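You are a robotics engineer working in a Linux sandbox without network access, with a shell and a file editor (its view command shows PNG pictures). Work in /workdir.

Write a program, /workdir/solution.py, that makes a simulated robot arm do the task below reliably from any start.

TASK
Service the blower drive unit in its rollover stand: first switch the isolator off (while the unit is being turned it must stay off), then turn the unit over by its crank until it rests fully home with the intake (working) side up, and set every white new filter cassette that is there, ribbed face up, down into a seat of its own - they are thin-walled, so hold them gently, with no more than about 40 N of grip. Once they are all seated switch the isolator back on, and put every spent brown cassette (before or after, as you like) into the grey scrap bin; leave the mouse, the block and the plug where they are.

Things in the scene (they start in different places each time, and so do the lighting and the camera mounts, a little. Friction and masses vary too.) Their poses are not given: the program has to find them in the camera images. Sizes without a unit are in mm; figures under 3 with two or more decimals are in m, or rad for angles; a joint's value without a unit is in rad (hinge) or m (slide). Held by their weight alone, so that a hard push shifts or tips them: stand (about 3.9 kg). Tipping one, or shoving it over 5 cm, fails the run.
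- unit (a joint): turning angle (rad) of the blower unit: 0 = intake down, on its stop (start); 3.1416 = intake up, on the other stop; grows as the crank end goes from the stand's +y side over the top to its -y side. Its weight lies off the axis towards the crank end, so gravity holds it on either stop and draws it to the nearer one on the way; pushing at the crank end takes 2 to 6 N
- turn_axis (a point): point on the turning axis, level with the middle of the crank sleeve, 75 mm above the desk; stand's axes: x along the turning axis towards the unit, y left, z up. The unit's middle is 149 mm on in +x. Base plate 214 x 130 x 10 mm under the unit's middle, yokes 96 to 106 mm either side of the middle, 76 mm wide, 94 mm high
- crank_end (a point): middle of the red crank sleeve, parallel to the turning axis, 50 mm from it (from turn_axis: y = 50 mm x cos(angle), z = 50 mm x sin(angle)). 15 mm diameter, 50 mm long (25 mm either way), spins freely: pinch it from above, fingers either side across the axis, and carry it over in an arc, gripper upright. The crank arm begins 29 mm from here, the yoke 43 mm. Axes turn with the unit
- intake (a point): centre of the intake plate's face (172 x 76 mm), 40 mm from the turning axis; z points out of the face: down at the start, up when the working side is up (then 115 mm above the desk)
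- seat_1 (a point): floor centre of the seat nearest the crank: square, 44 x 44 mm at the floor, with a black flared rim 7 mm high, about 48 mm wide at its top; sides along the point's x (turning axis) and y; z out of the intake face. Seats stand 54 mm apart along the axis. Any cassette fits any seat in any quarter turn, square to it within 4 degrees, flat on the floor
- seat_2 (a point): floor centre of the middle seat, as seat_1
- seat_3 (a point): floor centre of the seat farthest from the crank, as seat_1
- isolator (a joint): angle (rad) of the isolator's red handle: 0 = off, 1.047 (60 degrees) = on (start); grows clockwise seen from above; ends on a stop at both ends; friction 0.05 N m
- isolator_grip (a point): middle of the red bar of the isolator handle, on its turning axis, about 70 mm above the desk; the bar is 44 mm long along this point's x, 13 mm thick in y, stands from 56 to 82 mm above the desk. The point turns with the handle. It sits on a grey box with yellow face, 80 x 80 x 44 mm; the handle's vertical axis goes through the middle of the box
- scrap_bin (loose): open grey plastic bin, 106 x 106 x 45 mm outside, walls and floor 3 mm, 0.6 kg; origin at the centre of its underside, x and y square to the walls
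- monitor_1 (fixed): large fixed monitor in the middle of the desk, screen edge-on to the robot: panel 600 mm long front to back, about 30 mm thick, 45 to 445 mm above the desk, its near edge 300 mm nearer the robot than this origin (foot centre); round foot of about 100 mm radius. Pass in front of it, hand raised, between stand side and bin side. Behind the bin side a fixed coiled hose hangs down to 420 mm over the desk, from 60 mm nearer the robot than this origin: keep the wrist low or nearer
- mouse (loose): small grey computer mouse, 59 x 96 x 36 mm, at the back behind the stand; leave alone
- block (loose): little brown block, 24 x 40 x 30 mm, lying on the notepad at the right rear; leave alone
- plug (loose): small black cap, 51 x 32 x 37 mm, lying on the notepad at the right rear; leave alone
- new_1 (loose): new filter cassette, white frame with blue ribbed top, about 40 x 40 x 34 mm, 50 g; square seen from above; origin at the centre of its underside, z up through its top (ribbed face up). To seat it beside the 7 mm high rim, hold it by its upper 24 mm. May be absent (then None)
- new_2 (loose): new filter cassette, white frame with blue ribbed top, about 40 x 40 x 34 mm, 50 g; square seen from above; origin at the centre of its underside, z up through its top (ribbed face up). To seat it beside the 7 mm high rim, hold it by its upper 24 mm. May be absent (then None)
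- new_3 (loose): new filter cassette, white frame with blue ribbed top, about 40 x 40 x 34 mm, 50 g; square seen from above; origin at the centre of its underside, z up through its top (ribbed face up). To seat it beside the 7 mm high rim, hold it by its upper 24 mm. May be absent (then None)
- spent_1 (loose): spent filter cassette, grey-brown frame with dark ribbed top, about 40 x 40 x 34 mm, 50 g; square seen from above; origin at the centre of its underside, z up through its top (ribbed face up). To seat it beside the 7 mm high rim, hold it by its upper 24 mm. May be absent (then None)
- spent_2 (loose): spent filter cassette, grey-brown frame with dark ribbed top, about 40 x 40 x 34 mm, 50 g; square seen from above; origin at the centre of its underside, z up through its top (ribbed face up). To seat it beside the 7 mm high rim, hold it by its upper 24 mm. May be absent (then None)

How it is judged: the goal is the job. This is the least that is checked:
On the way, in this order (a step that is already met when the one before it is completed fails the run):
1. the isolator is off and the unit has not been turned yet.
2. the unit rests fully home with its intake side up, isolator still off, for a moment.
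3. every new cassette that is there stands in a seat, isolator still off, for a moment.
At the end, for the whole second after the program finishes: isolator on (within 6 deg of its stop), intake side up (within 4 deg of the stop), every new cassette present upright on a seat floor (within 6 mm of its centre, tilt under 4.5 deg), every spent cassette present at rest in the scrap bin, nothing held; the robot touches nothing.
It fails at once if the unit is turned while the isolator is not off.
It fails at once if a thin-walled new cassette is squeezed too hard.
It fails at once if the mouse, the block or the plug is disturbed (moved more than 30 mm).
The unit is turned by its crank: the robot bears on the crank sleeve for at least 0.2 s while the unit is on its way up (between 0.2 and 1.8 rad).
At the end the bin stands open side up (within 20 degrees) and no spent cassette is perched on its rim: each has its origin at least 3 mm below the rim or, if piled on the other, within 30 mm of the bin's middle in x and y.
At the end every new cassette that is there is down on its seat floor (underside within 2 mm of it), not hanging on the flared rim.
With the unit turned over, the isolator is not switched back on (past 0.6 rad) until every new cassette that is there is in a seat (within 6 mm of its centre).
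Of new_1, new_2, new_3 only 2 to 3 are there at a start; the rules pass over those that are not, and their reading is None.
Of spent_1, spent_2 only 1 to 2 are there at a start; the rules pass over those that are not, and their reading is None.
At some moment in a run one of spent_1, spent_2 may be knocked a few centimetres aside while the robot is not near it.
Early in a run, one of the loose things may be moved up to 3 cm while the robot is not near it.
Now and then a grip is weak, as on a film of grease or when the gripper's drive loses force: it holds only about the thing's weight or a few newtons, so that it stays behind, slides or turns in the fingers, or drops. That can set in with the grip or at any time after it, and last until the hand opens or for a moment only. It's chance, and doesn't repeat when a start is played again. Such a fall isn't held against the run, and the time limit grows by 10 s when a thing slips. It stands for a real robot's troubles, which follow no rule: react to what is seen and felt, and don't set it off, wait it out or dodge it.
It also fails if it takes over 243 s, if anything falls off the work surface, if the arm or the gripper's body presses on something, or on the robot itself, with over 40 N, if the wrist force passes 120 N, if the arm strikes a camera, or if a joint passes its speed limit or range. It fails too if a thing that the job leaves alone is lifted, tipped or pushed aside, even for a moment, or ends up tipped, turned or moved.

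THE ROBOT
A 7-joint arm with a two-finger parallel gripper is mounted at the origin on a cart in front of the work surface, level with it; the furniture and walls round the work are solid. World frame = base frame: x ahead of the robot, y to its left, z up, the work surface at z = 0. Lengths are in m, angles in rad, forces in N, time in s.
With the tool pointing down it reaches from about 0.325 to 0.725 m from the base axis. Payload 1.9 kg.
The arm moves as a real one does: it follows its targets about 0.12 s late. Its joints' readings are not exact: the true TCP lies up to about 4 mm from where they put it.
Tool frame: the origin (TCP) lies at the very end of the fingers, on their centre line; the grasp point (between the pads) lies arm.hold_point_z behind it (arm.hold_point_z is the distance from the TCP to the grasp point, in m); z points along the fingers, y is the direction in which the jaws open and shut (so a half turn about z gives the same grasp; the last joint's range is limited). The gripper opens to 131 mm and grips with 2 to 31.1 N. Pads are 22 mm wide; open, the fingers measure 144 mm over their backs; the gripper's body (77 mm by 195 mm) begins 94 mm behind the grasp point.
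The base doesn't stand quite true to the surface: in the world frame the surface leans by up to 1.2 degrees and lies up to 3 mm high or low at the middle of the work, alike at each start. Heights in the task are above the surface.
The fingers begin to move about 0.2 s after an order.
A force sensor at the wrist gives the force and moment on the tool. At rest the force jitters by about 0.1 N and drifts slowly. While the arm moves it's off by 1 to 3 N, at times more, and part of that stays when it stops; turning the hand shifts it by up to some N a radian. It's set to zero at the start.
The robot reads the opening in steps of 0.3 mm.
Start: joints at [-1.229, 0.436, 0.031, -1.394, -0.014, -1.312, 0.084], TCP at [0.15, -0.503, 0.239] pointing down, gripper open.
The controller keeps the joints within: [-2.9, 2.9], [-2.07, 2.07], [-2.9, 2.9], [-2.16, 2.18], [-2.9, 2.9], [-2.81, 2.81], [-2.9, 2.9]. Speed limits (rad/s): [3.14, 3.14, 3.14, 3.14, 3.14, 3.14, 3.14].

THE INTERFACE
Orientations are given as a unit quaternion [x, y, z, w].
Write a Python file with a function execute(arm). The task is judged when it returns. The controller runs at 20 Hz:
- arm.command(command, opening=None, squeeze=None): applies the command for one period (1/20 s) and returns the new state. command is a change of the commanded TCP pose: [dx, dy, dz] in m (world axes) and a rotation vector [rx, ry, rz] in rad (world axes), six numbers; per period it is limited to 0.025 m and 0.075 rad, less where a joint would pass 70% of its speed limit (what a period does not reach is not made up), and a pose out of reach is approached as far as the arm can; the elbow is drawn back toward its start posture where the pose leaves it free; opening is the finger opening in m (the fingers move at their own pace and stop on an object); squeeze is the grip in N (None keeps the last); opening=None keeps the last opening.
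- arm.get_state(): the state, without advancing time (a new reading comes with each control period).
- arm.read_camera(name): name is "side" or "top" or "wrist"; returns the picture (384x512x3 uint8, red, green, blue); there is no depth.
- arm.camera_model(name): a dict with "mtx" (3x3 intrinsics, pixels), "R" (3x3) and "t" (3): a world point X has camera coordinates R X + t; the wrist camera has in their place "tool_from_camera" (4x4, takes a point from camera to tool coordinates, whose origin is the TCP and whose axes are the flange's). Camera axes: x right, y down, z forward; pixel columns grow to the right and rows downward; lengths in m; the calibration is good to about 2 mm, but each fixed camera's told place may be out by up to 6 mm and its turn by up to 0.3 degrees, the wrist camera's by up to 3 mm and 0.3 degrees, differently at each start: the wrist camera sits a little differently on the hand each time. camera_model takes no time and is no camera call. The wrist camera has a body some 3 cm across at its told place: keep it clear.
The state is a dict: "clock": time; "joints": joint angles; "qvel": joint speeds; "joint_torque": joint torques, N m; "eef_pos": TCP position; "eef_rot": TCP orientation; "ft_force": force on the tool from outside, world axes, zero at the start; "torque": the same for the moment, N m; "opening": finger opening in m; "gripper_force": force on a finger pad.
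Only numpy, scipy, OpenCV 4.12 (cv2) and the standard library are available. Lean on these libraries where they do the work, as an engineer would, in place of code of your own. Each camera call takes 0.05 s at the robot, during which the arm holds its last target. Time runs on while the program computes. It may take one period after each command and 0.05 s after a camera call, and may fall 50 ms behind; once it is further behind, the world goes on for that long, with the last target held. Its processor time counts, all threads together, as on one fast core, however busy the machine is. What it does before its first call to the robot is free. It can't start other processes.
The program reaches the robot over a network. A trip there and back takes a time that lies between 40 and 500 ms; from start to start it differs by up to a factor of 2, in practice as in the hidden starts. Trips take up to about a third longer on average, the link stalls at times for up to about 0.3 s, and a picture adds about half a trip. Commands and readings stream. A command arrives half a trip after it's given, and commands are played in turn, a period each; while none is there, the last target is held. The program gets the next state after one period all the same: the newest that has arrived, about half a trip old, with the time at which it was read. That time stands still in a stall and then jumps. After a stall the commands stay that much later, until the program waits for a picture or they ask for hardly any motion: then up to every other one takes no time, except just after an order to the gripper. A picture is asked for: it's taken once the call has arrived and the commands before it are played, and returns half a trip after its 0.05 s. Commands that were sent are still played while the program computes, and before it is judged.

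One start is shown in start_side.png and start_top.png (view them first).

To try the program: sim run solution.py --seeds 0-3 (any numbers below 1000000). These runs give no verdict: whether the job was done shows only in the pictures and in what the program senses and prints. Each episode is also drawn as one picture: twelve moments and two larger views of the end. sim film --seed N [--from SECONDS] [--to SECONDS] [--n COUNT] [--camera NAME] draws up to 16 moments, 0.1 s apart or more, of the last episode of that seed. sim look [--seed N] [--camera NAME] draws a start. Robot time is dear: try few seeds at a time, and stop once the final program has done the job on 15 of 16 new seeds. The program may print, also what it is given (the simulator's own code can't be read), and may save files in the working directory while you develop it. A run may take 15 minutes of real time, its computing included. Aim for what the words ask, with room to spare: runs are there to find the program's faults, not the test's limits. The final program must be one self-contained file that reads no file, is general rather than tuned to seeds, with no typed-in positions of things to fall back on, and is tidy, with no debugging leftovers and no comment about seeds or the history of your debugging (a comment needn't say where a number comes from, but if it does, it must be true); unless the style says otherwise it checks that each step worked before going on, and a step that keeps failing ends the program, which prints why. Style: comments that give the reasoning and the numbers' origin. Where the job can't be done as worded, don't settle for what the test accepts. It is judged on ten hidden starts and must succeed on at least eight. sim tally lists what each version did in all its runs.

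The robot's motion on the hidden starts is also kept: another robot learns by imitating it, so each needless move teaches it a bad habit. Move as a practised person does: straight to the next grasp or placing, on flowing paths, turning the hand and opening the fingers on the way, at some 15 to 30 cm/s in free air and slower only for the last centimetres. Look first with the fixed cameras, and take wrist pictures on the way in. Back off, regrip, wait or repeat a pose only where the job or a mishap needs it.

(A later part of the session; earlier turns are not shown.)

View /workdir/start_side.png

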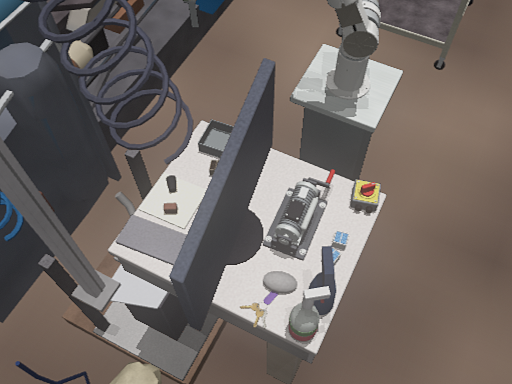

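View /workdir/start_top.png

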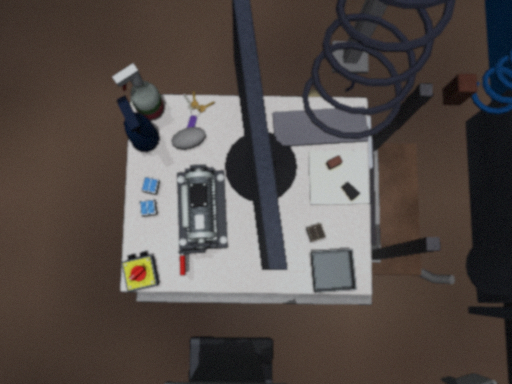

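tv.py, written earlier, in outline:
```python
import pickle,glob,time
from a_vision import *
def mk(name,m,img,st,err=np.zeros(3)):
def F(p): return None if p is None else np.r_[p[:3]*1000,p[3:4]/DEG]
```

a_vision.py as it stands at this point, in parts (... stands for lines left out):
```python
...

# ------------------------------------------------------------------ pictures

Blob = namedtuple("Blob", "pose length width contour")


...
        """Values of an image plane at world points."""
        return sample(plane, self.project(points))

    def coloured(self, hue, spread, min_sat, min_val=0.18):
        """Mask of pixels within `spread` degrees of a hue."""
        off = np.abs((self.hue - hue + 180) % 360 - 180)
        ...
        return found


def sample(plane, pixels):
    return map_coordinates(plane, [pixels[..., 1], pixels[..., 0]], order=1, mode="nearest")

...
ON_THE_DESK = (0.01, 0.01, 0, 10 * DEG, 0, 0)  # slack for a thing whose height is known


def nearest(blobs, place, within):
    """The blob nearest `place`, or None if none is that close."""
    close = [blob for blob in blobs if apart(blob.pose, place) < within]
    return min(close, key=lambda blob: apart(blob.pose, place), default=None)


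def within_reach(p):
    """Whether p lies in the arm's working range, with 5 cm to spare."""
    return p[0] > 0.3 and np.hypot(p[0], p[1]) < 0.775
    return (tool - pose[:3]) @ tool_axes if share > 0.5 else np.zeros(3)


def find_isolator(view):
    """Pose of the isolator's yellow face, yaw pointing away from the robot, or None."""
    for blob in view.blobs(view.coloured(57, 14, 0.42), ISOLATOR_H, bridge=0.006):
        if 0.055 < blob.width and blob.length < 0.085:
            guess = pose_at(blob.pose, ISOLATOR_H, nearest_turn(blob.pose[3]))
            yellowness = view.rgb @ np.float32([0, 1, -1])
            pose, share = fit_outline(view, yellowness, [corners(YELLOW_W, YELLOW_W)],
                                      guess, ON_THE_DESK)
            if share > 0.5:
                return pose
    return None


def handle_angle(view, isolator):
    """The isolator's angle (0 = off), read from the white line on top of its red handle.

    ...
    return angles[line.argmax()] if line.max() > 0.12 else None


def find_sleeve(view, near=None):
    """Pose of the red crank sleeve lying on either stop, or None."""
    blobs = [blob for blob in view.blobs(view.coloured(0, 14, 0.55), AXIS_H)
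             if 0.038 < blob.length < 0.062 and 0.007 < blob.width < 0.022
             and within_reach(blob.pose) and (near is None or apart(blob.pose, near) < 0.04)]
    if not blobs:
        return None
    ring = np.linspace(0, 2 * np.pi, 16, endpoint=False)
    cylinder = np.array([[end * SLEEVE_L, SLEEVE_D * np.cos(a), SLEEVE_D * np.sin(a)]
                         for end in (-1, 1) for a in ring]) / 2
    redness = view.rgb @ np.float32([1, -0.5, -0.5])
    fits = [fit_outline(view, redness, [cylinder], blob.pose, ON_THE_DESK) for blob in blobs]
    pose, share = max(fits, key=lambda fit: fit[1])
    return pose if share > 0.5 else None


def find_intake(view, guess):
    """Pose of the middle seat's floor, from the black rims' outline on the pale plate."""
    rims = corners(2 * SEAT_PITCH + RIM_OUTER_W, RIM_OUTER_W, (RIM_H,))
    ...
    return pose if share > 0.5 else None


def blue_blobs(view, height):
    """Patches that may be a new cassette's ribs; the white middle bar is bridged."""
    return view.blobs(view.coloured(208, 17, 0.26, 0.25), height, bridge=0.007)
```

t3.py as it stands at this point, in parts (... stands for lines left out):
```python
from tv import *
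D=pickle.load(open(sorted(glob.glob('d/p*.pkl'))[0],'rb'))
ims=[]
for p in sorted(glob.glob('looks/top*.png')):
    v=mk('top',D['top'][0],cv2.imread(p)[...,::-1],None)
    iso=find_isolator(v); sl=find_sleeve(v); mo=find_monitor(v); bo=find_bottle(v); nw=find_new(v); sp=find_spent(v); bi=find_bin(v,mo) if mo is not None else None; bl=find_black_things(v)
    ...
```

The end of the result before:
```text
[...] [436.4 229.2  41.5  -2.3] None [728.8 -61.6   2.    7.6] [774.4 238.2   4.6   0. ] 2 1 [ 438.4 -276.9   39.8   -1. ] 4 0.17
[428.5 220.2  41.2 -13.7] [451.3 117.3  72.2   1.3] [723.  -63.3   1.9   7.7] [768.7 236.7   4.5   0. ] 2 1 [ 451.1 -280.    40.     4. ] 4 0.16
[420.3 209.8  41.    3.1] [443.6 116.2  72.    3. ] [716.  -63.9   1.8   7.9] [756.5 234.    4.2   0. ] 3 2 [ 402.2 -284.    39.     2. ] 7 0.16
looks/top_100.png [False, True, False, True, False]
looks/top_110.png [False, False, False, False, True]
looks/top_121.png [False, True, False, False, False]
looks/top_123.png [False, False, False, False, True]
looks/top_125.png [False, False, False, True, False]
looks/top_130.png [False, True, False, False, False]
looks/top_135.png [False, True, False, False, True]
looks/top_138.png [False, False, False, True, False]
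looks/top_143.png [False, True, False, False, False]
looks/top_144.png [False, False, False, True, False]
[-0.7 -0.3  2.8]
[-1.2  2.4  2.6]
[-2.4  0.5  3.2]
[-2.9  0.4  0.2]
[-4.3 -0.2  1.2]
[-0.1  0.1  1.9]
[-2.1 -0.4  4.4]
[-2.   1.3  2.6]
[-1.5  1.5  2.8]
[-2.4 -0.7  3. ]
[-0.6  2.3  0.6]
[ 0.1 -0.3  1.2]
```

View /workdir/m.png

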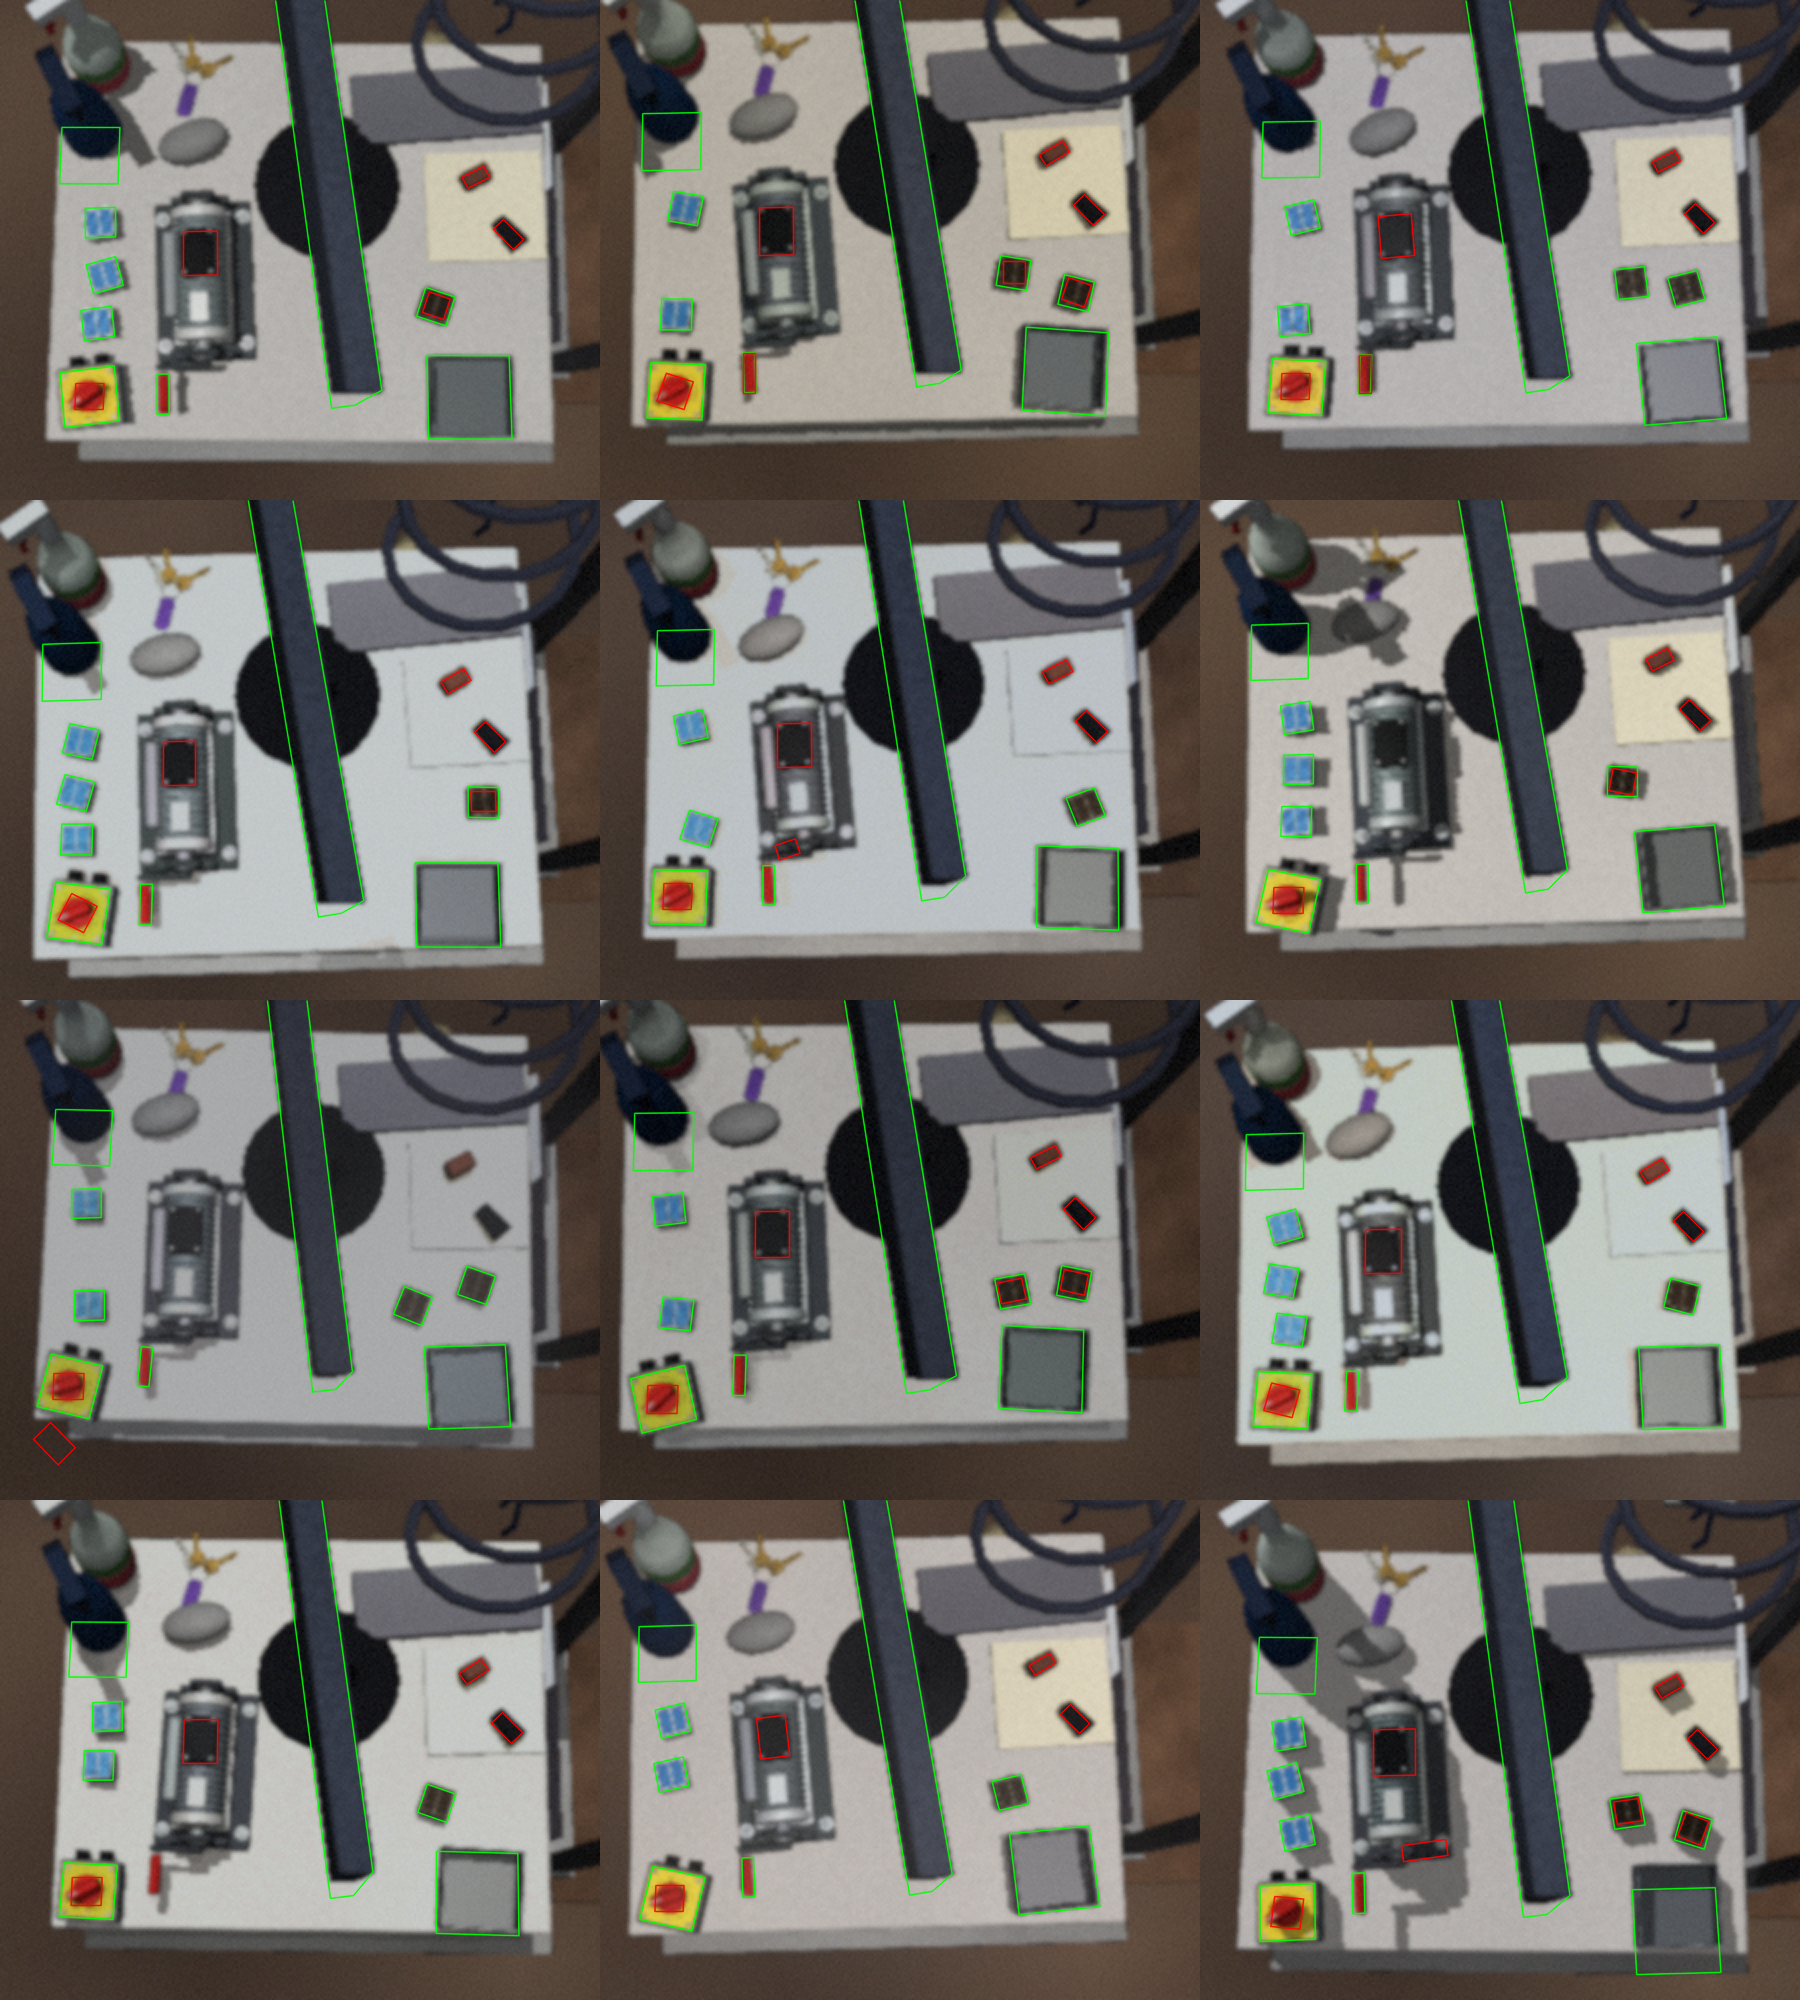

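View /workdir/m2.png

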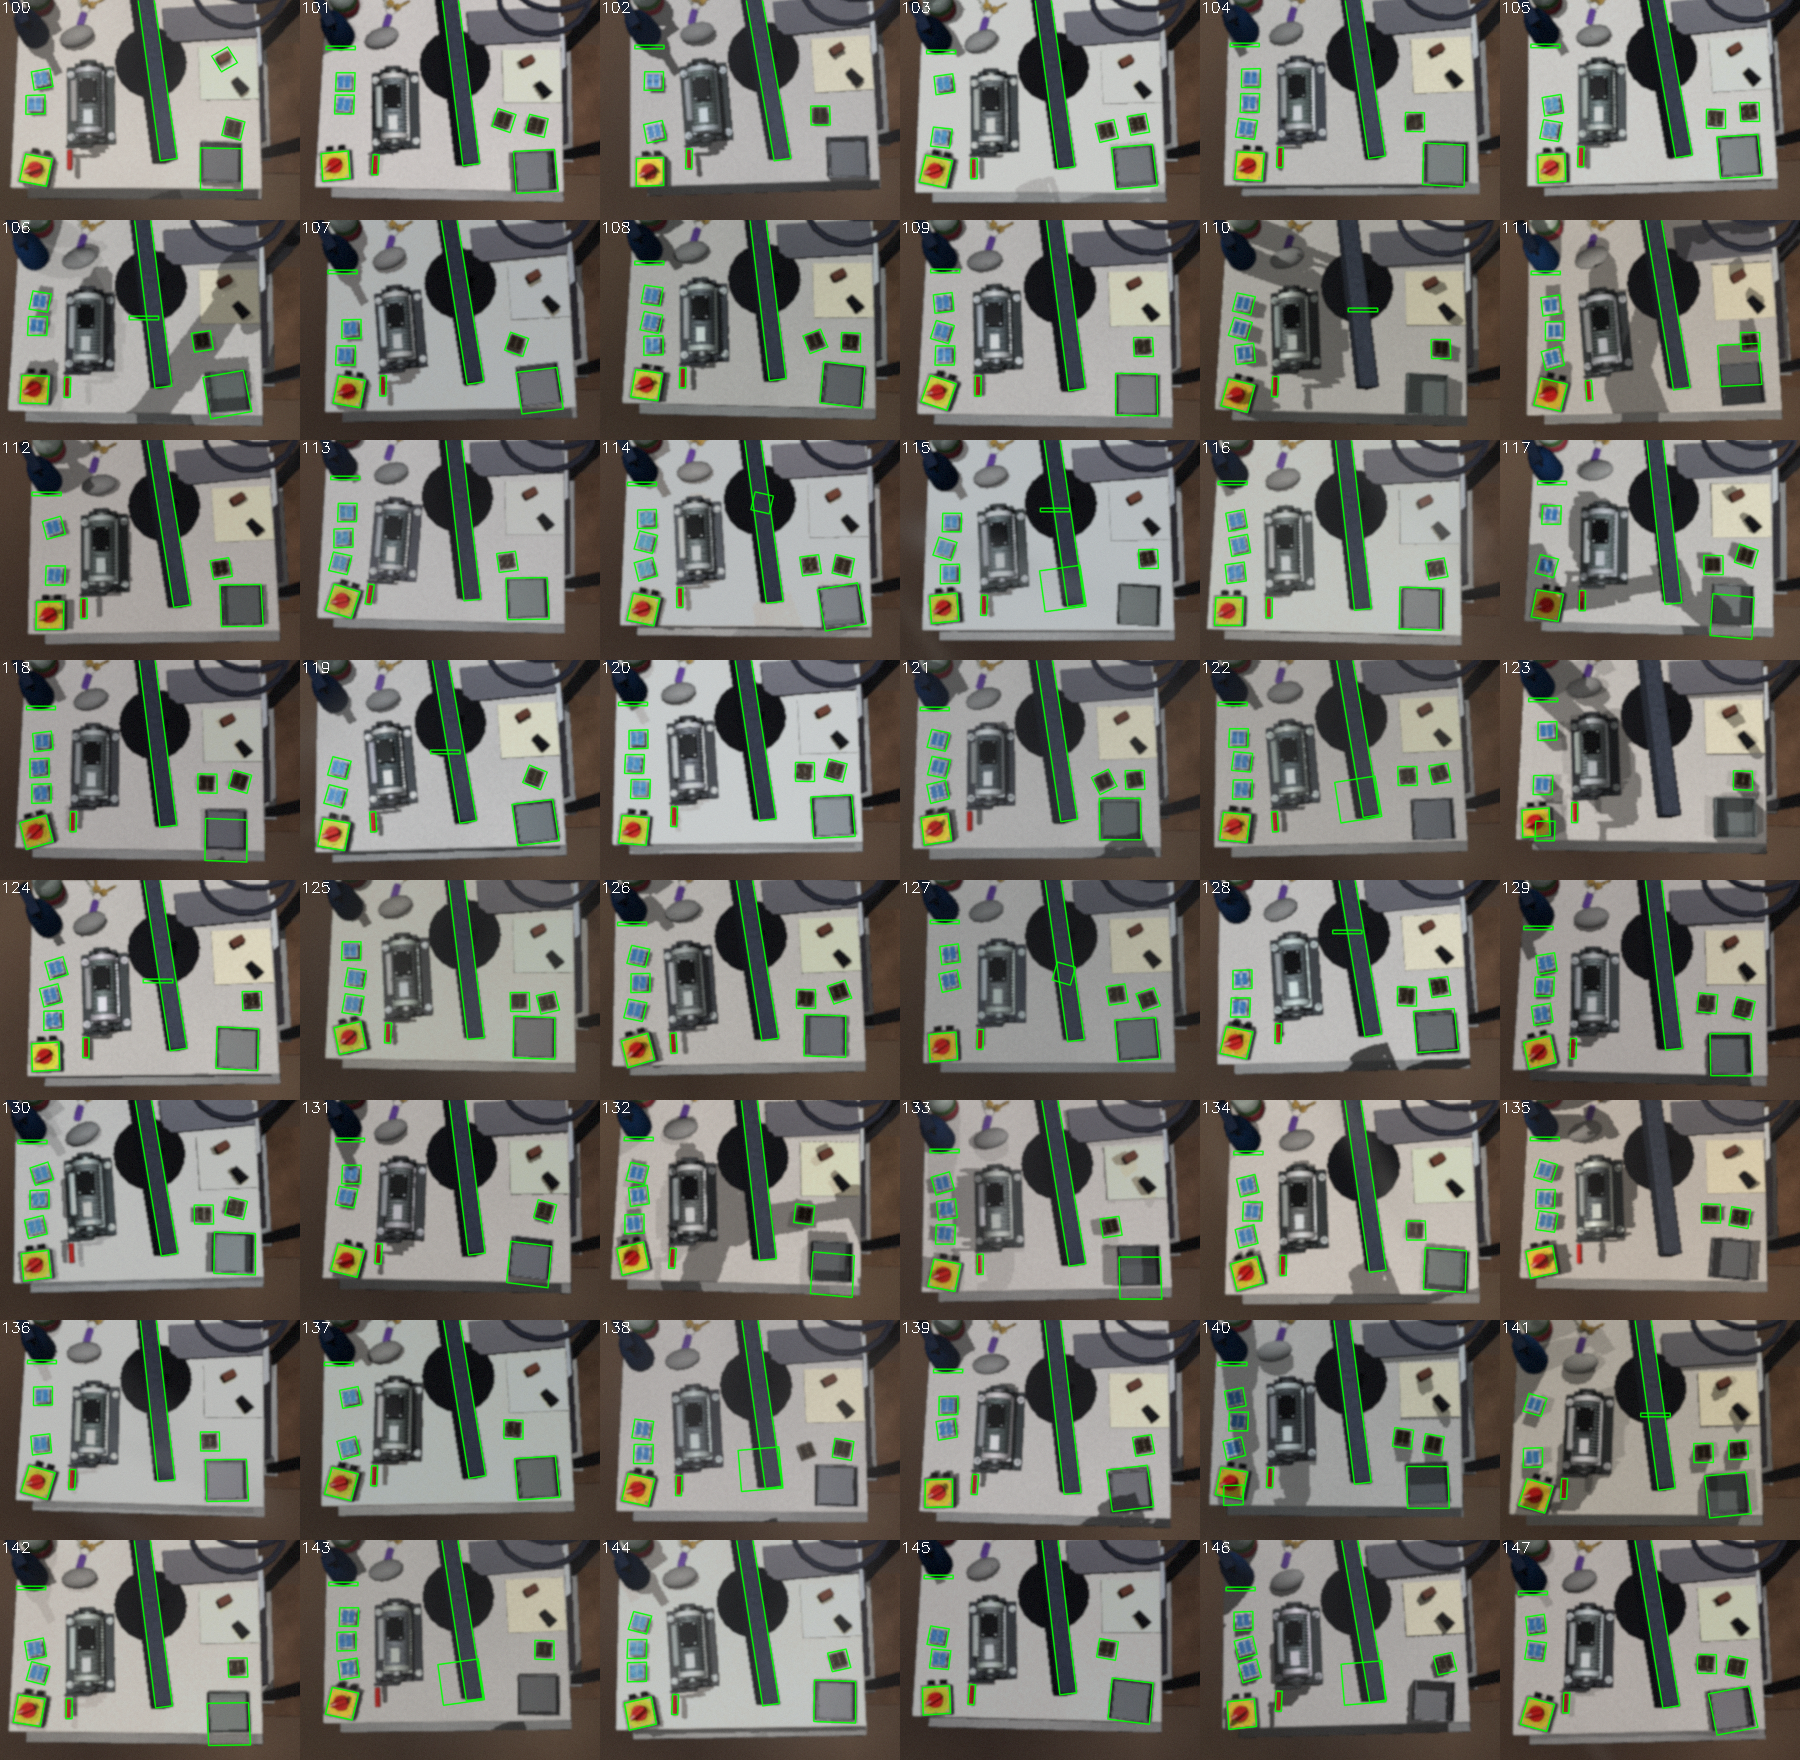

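```bash
cd /workdir; python3 - <<'E'
s=open('a_vision.py').read()
def sub(a,b,new):
    global s
    i=s.index(a); j=s.index(b,i+1) if b else len(s); s=s[:i]+new+s[j:]
sub('    def coloured','def sample(plane, pixels)','''    def hue_near(self, hue, spread):
        """Mask of the pixels within `spread` degrees of a hue, leaving out the nearly black."""
        return (np.abs((self.hue - hue + 180) % 360 - 180) < spread) & (self.val > 0.1)

    def blobs(self, score, levels, height, length, width, bridge=0.0, trim=0.0):
        """Patches of the given length and width ranges, `height` above the desk.

        No one threshold suits both haze and deep shadow, so `score` is cut at each of the
        levels, and a patch counts at the first level where it has the right size. Gaps up to
        `bridge` wide are closed and strands up to `trim` wide removed.
        """
        scale = self.intrinsics[0, 0] / (self.centre[2] - height)
        closer, opener = (np.ones((round(size * scale) | 1,) * 2) for size in (bridge, trim))
        found = []
        for level in levels:
            mask = cv2.morphologyEx((score > level).astype(np.uint8), cv2.MORPH_CLOSE, closer)
            mask = cv2.morphologyEx(mask, cv2.MORPH_OPEN, opener)
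            for contour in cv2.findContours(mask, cv2.RETR_LIST, cv2.CHAIN_APPROX_SIMPLE)[0]:
                # Outer boundaries run anticlockwise in the picture, those of holes clockwise.
                area = -cv2.contourArea(contour, oriented=True) / scale ** 2
                if area < 0.4 * length[0] * width[0]:
                    continue
                points = self.locate(contour[:, 0], height)[:, :2]
                centre, (a, b), angle = cv2.minAreaRect(points.astype(np.float32))
                yaw = nearest_turn(angle * DEG + (QUARTER if b > a else 0), period=np.pi)
                blob = Blob(pose_at(centre, height, yaw), max(a, b), min(a, b))
                if (length[0] < blob.length < length[1] and width[0] < blob.width < width[1]
                        and all(apart(centre, old.pose) > 0.6 * old.width for old in found)):
                    found.append(blob)
        return found

    def colour(self, pose, size):
        """Mean hue, saturation and value of a square patch at `pose`."""
        grid = np.array(list(product(*[np.linspace(-size / 2, size / 2, 9)] * 2, [0.0])))
        points = pose[:3] + grid @ axes(pose).T
        rgb = [self.sample(self.balanced[..., k], points).mean() for k in range(3)]
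        return cv2.cvtColor(np.float32([[rgb]]), cv2.COLOR_RGB2HSV)[0, 0]


''')
s=s.replace('"pose length width contour"','"pose length width"')
sub('def nearest(','def within_reach','''def nearest(poses, place, within):
    """The pose nearest `place`, or None if none is that close."""
    return min((pose for pose in poses if apart(pose, place) < within),
               key=lambda pose: apart(pose, place), default=None)


def left_of(frame, p):
    """How far p lies to the left of the line along the x axis of `frame`."""
    return np.cos(frame[3]) * (p[1] - frame[1]) - np.sin(frame[3]) * (p[0] - frame[0])


''')
sub('def find_isolator','def handle_angle','''def find_isolator(view):
    """Pose of the isolator's yellow face, yaw pointing away from the robot, or None."""
    yellowness = view.rgb @ np.float32([0, 1, -1])
    for blob in view.blobs(view.sat * view.hue_near(55, 16), (0.5, 0.4, 0.3), ISOLATOR_H,
                           (0.055, 0.085), (0.055, 0.085), bridge=0.006):
        guess = pose_at(blob.pose, ISOLATOR_H, nearest_turn(blob.pose[3]))
        pose, share = fit_outline(view, yellowness, [corners(YELLOW_W, YELLOW_W)], guess,
                                  ON_THE_DESK)
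        if share > 0.5:
            return pose
    return None


''')
sub('def find_sleeve','def find_intake','''def find_sleeve(view, near=None):
    """Pose of the red crank sleeve lying on either stop, or None."""
    ring = np.linspace(0, 2 * np.pi, 16, endpoint=False)
    cylinder = np.array([[end * SLEEVE_L, SLEEVE_D * np.cos(a), SLEEVE_D * np.sin(a)]
                         for end in (-1, 1) for a in ring]) / 2
    redness = view.rgb @ np.float32([1, -0.5, -0.5])
    for blob in view.blobs(view.sat * view.hue_near(358, 12), (0.6, 0.5, 0.4, 0.3), AXIS_H,
                           (0.040, 0.062), (0.008, 0.021)):
        if within_reach(blob.pose) and (near is None or apart(blob.pose, near) < 0.045):
            pose, share = fit_outline(view, redness, [cylinder], blob.pose, ON_THE_DESK)
            if share > 0.5:
                return pose
    return None


''')
sub('def blue_blobs',None,'''def is_ribs(view, pose):
    """Whether the patch at `pose` has the sky blue of a new cassette's ribs."""
    hue, sat, val = view.colour(pose, 0.024)
    return 195 < hue < 219 and sat > 0.2 and val > 0.25


def find_new(view, height=CASSETTE_H):
    """Rough poses of the new cassettes whose blue tops lie about `height` above the desk."""
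    blobs = view.blobs(view.sat * view.hue_near(207, 15), (0.25, 0.35, 0.18), height,
                       (0.026, 0.045), (0.022, 0.045), bridge=0.007)  # bridges the middle bar
    return [blob.pose for blob in blobs if within_reach(blob.pose) and is_ribs(view, blob.pose)]


def fit_ribs(view, guess, slack, reaches=(4, 2)):
    """Pose of a new cassette's top, or None if its blue square is not there."""
    blueness = view.rgb @ np.float32([-1, 0, 1])
    pose, share = fit_outline(view, blueness, [corners(BLUE_W, BLUE_W)], guess, slack, reaches)
    return pose if share > 0.6 and is_ribs(view, pose) else None


def find_monitor(view):
    """Pose of the monitor's foot centre, from its long slate-blue top edge, or None."""
    blueness = view.balanced @ np.float32([-1, 0, 1])
    for blob in view.blobs(blueness, (0.05, 0.04, 0.065, 0.08, 0.1, 0.12), MONITOR_TOP,
                           (0.35, 0.65), (0.02, 0.065), trim=0.015):
        near_end = shifted(blob.pose, -blob.length / 2)
        if within_reach(near_end):
            # Its far end is out of the picture, so the centre is reckoned from the near end.
            guess = raised(shifted(near_end, MONITOR_L / 2), 0.0)
            top = corners(MONITOR_L, MONITOR_W, (MONITOR_TOP,))
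            return fit_outline(view, blueness, [top], guess, ON_THE_DESK, reaches=(5, 3, 2))[0]
    return None


def find_bottle(view, monitor):
    """Nearest point of the foot of the navy spray bottle left of the monitor, or None."""
    r, _, b = cv2.split(cv2.GaussianBlur(view.balanced, (0, 0), 1.2))
    for blob in view.blobs((b - r) / (b + 0.02) * (b < 0.55), (0.2, 0.3, 0.4, 0.12), 0.0,
                           (0.08, 0.22), (0.06, 0.12), bridge=0.01, trim=0.04):
        front = shifted(blob.pose, (blob.width - blob.length) / 2) - [blob.width / 2, 0, 0, 0, 0, 0]
        if left_of(monitor, front) > 0.15 and within_reach(front * 0.9) \\
                and view.colour(blob.pose, 0.04)[1] > 0.25:
            return front
    return None


def find_dark_things(view, monitor):
    """Rough poses of the spent cassettes, and the blobs of the other small dark things.

    In the start pictures the cassettes' hue is 22 to 35 degrees; the block is redder and
    narrower, and the plug and the shadows are neutral.
    """
    r, g, b = cv2.split(view.balanced)
    warm = cv2.GaussianBlur(r - b - 0.04 * g, (0, 0), 1.5) > 0
    not_pad = r < 1.45 * g
    spent, others = [], []
    for blob in view.blobs(-np.where(warm & not_pad, g, 1), (-0.62, -0.54, -0.46, -0.38, -0.3),
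                           CASSETTE_H, (0.034, 0.062), (0.031, 0.052), bridge=0.007, trim=0.008):
        hue, sat, val = view.colour(blob.pose, 0.024)
        if 19 < hue < 45 and sat > 0.09 and val < 0.55 and within_reach(blob.pose) \\
                and left_of(monitor, blob.pose) < 0:
            spent.append(blob.pose)
    for blob in view.blobs(-g, (-0.5, -0.4, -0.3), CASSETTE_H, (0.03, 0.07), (0.016, 0.05)):
        if nearest(spent, blob.pose, 0.025) is None and left_of(monitor, blob.pose) < 0:
            others.append(blob)
    return spent, others


def fit_spent(view, guess):
    """Pose of a spent cassette's top, from its dark silhouette; None if that doesn't fit."""
    _, g, b = cv2.split(view.balanced + 0.05)
    body = corners(CASSETTE_W, CASSETTE_W, (0.0, -CASSETTE_H))
    pose, share = fit_outline(view, 3 * np.log(g / b) - np.log(g), [body], guess, ON_THE_DESK,
                              reaches=(7, 4, 2))
    return pose if share > 0.4 else None


def find_bin(view, centre, span, step, yaws):
    """Pose of the bin's rim, searched for within `span` of `centre` on a grid of `step`.

    The grey rim may be darker or lighter than what lies beside it, as the shadows fall. So
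    this looks for a square with contrast of either sign at the outer and inner edges of all
    four walls (a shadow or the desk's edge supplies only one or two), and grey inside.
    """
    light = np.log(view.rgb.mean(axis=2) + 15)
    r, g, b = cv2.split(view.balanced)
    grey = ((g > 0.1) & (g < 0.93) & (r < 1.12 * g) & (b < 1.22 * g)).astype(np.float32)
    outer, inner = round(BIN_W / 2 / step), round((BIN_W / 2 - BIN_WALL) / step)
    count = round(span / step) + outer
    ahead, left = np.mgrid[-count:count + 1, -count:count + 1].astype(np.float32) * step
    middle = slice(outer, -outer)
    best, found = 0.0, None
    for yaw in yaws:
        x = centre[0] + ahead * np.cos(yaw) - left * np.sin(yaw)
        y = centre[1] + ahead * np.sin(yaw) + left * np.cos(yaw)
        pixels = view.project(np.dstack([x, y, desk_z((x, y)) + BIN_H])).astype(np.float32)
        plan, filled = (cv2.remap(plane, pixels, None, cv2.INTER_LINEAR) for plane in (light, grey))
        score = cv2.blur(filled, (2 * inner,) * 2) ** 2
        for axis, window in ((0, (2 * inner - 1, 1)), (1, (1, 2 * inner - 1))):
            line = cv2.blur(np.minimum(np.abs(np.gradient(plan, axis=axis)), 0.15), window)
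            for side in (-1, 1):
                score = score * (np.roll(line, side * outer, axis)
                                 + np.roll(line, side * inner, axis))
        score = score[middle, middle]
        at = np.unravel_index(score.argmax(), score.shape)
        if score[at] > best:
            best = score[at]
            found = pose_at((x[middle, middle][at], y[middle, middle][at]), BIN_H, yaw)
    return found
''')
open('a_vision.py','w').write(s)
E
cat > t3.py <<'E'
from tv import *
P=[pickle.load(open(p,'rb')) for p in sorted(glob.glob('d/p*.pkl'))]
ims=[];C=[];O=[]
items=[(p[10:13],P[0]['top'][0],cv2.imread(p)[...,::-1]) for p in sorted(glob.glob('looks/top*.png'))]+[(str(i),D['top'][0],D['top'][1][0]) for i,D in enumerate(P)]
for p,m,img in items:
    t=time.time(); v=mk('top',m,img,None)
    iso=find_isolator(v); sl=find_sleeve(v); mo=find_monitor(v)
    if mo is None: print(p,'nomon'); ims.append(ims[0]*0); continue
    bo=find_bottle(v,mo); nw=find_new(v); t1=time.time(); sp,bl=find_dark_things(v,mo); t2=time.time(); bi=find_bin(v,shifted(mo,-0.2,-0.24),0.15,0.003,np.arange(-40,50,5)*DEG); t3=time.time()
    if any(q is None for q in (iso,sl,mo,bo,bi)): print(p,[q is None for q in (iso,sl,mo,bo,bi)])
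    C+=[v.colour(q,.024) for q in sp]; O+=[np.r_[v.colour(b.pose,.016),b.width] for b in bl if b.pose[0]>0.69]
    im=v.rgb[100:320,100:400,::-1].astype(np.uint8).copy()
    k=dict(s=1,off=(100,100))
    draw(im,v,iso,corners(.07,.07),**k);draw(im,v,sl,corners(.05,.015),**k);draw(im,v,mo,corners(.6,.03,(.445,)),**k);draw(im,v,bo,corners(.01,.08),**k);draw(im,v,bi,corners(.106,.106),**k)
    for q in nw+sp: draw(im,v,q,corners(.05,.05),**k)
    for b in bl: draw(im,v,b.pose,corners(b.length,b.width),(0,0,255),**k)
    cv2.putText(im,p,(0,12),0,.5,(255,255,255))
    ims.append(im)
print(t1-t,t2-t1,t3-t2); np.set_printoptions(precision=3)
print(np.percentile(C,[0,5,50,95,100],axis=0)); print(np.percentile(O,[0,5,50,90,100],axis=0))
cv2.imwrite('m2.png',np.vstack([np.hstack(ims[i:i+6]) for i in range(0,60,6)]))
E
python3 t3.py
cat > ba.py <<'E'
from tv import *
pics=[p for f in('ex1','ex2') for p in pickle.load(open(f'd/{f}.pkl','rb'))[1] if p[0]=='wrist']
ref=[(.530,.219),(.593,.211),(.663,.220),(.435,.222)]; obs=[]
for p in pics:
    v=mk(*p)
    L=[fit_ribs(v,q,ON_THE_DESK) for q in find_new(v)]+[find_isolator(v)]
    for q in L:
        if q is None: continue
        k=np.argmin([apart(q,r) for r in ref]); uv=v.project(q[:3])
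        if 25<uv[0]<487 and 25<uv[1]<330: obs.append((p,k,uv))
print(len(obs))
def res(x,mode):
    out=[]
    for p,k,uv in obs:
        m=p[1]; st=p[3]; R=Rotation.from_quat(st['eef_rot']).as_matrix(); T=m['tool_from_camera']
        X=pose_at(x[10+2*k:12+2*k],.044 if k==3 else .034)[:3]
        c=((X-st['eef_pos'])@R-T[:3,3]-x[:3])@T[:3,:3]@Rotation.from_rotvec(x[3:6]).as_matrix(); n=c[:2]/c[2]
        n=n*(1+x[6]+x[7]*(n@n)); out+=list(n*m['mtx'][0,0]+m['mtx'][:2,2]-uv)
    return np.r_[out,x[:10]*mode]
np.set_printoptions(precision=2)
for mode in ([1e6]*10,[0]*3+[1e6]*7,[0]*6+[1e6]*4,[0]*8+[1e6]*2):
    f=least_squares(res,np.r_[np.zeros(10),np.ravel(ref)],args=(np.array(mode),),loss='soft_l1',x_scale=0.001)
    print(f.x[:3]*1000,f.x[3:6]/DEG,f.x[6:8]*100,f.x[10:]*1000,np.std(f.fun[:-10]))
for p in pics[:5]:
    st=p[3]; print(1000*wrist_mount_error(mk(*p),st['eef_pos'],Rotation.from_quat(st['eef_rot']).as_matrix(),st['opening']),st['opening'])
E
python3 ba.py
```

View /workdir/m2.png

```text
100 [False, False, False, True, False]
101 [False, True, False, False, False]
107 [False, True, False, False, False]
125 [False, True, False, False, False]
130 [False, True, False, False, False]
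133 [False, True, False, False, False]
0.04279804229736328 0.014440059661865234 0.026343345642089844
[[21.229  0.116  0.133]
 [26.487  0.139  0.205]
 [30.343  0.253  0.283]
 [33.562  0.321  0.386]
 [34.189  0.342  0.414]]
[[ 10.727   0.261   0.367   0.016]
 [ 12.151   0.299   0.37    0.018]
 [ 13.842   0.457   0.491   0.022]
 [ 17.848   0.494   0.553   0.024]
 [222.679   0.553   0.603   0.038]]
48
[0. 0. 0.] [ 0.  0. -0.] [0. 0.] [530.57 218.71 593.79 211.8  663.6  220.15 434.7  223.31] 0.8680017245474443
[ 0.75 -0.04  0.71] [-0.  0. -0.] [ 0. -0.] [531.23 218.59 594.31 211.63 664.05 220.03 435.6  223.14] 0.8054060313424528
[ 1.67 -2.9  -0.35] [ 0.1   0.6  -0.56] [ 0. -0.] [532.06 219.17 595.22 212.32 664.91 221.02 436.24 222.9 ] 0.29447990199577373
[ 2.28 -2.41 -2.29] [ 0.07  0.51 -0.55] [ 0.92 -0.31] [532.12 219.02 595.3  212.14 664.94 220.83 436.27 222.76] 0.26135865442337936
[-0.6  -0.34  2.77] 0.131127
[-0.59 -0.33  2.74] 0.131127
[-0.55 -0.33  2.73] 0.131127
[-0.66 -0.36  2.77] 0.131127
[-3.65 -0.43  8.45] 0.050031
```

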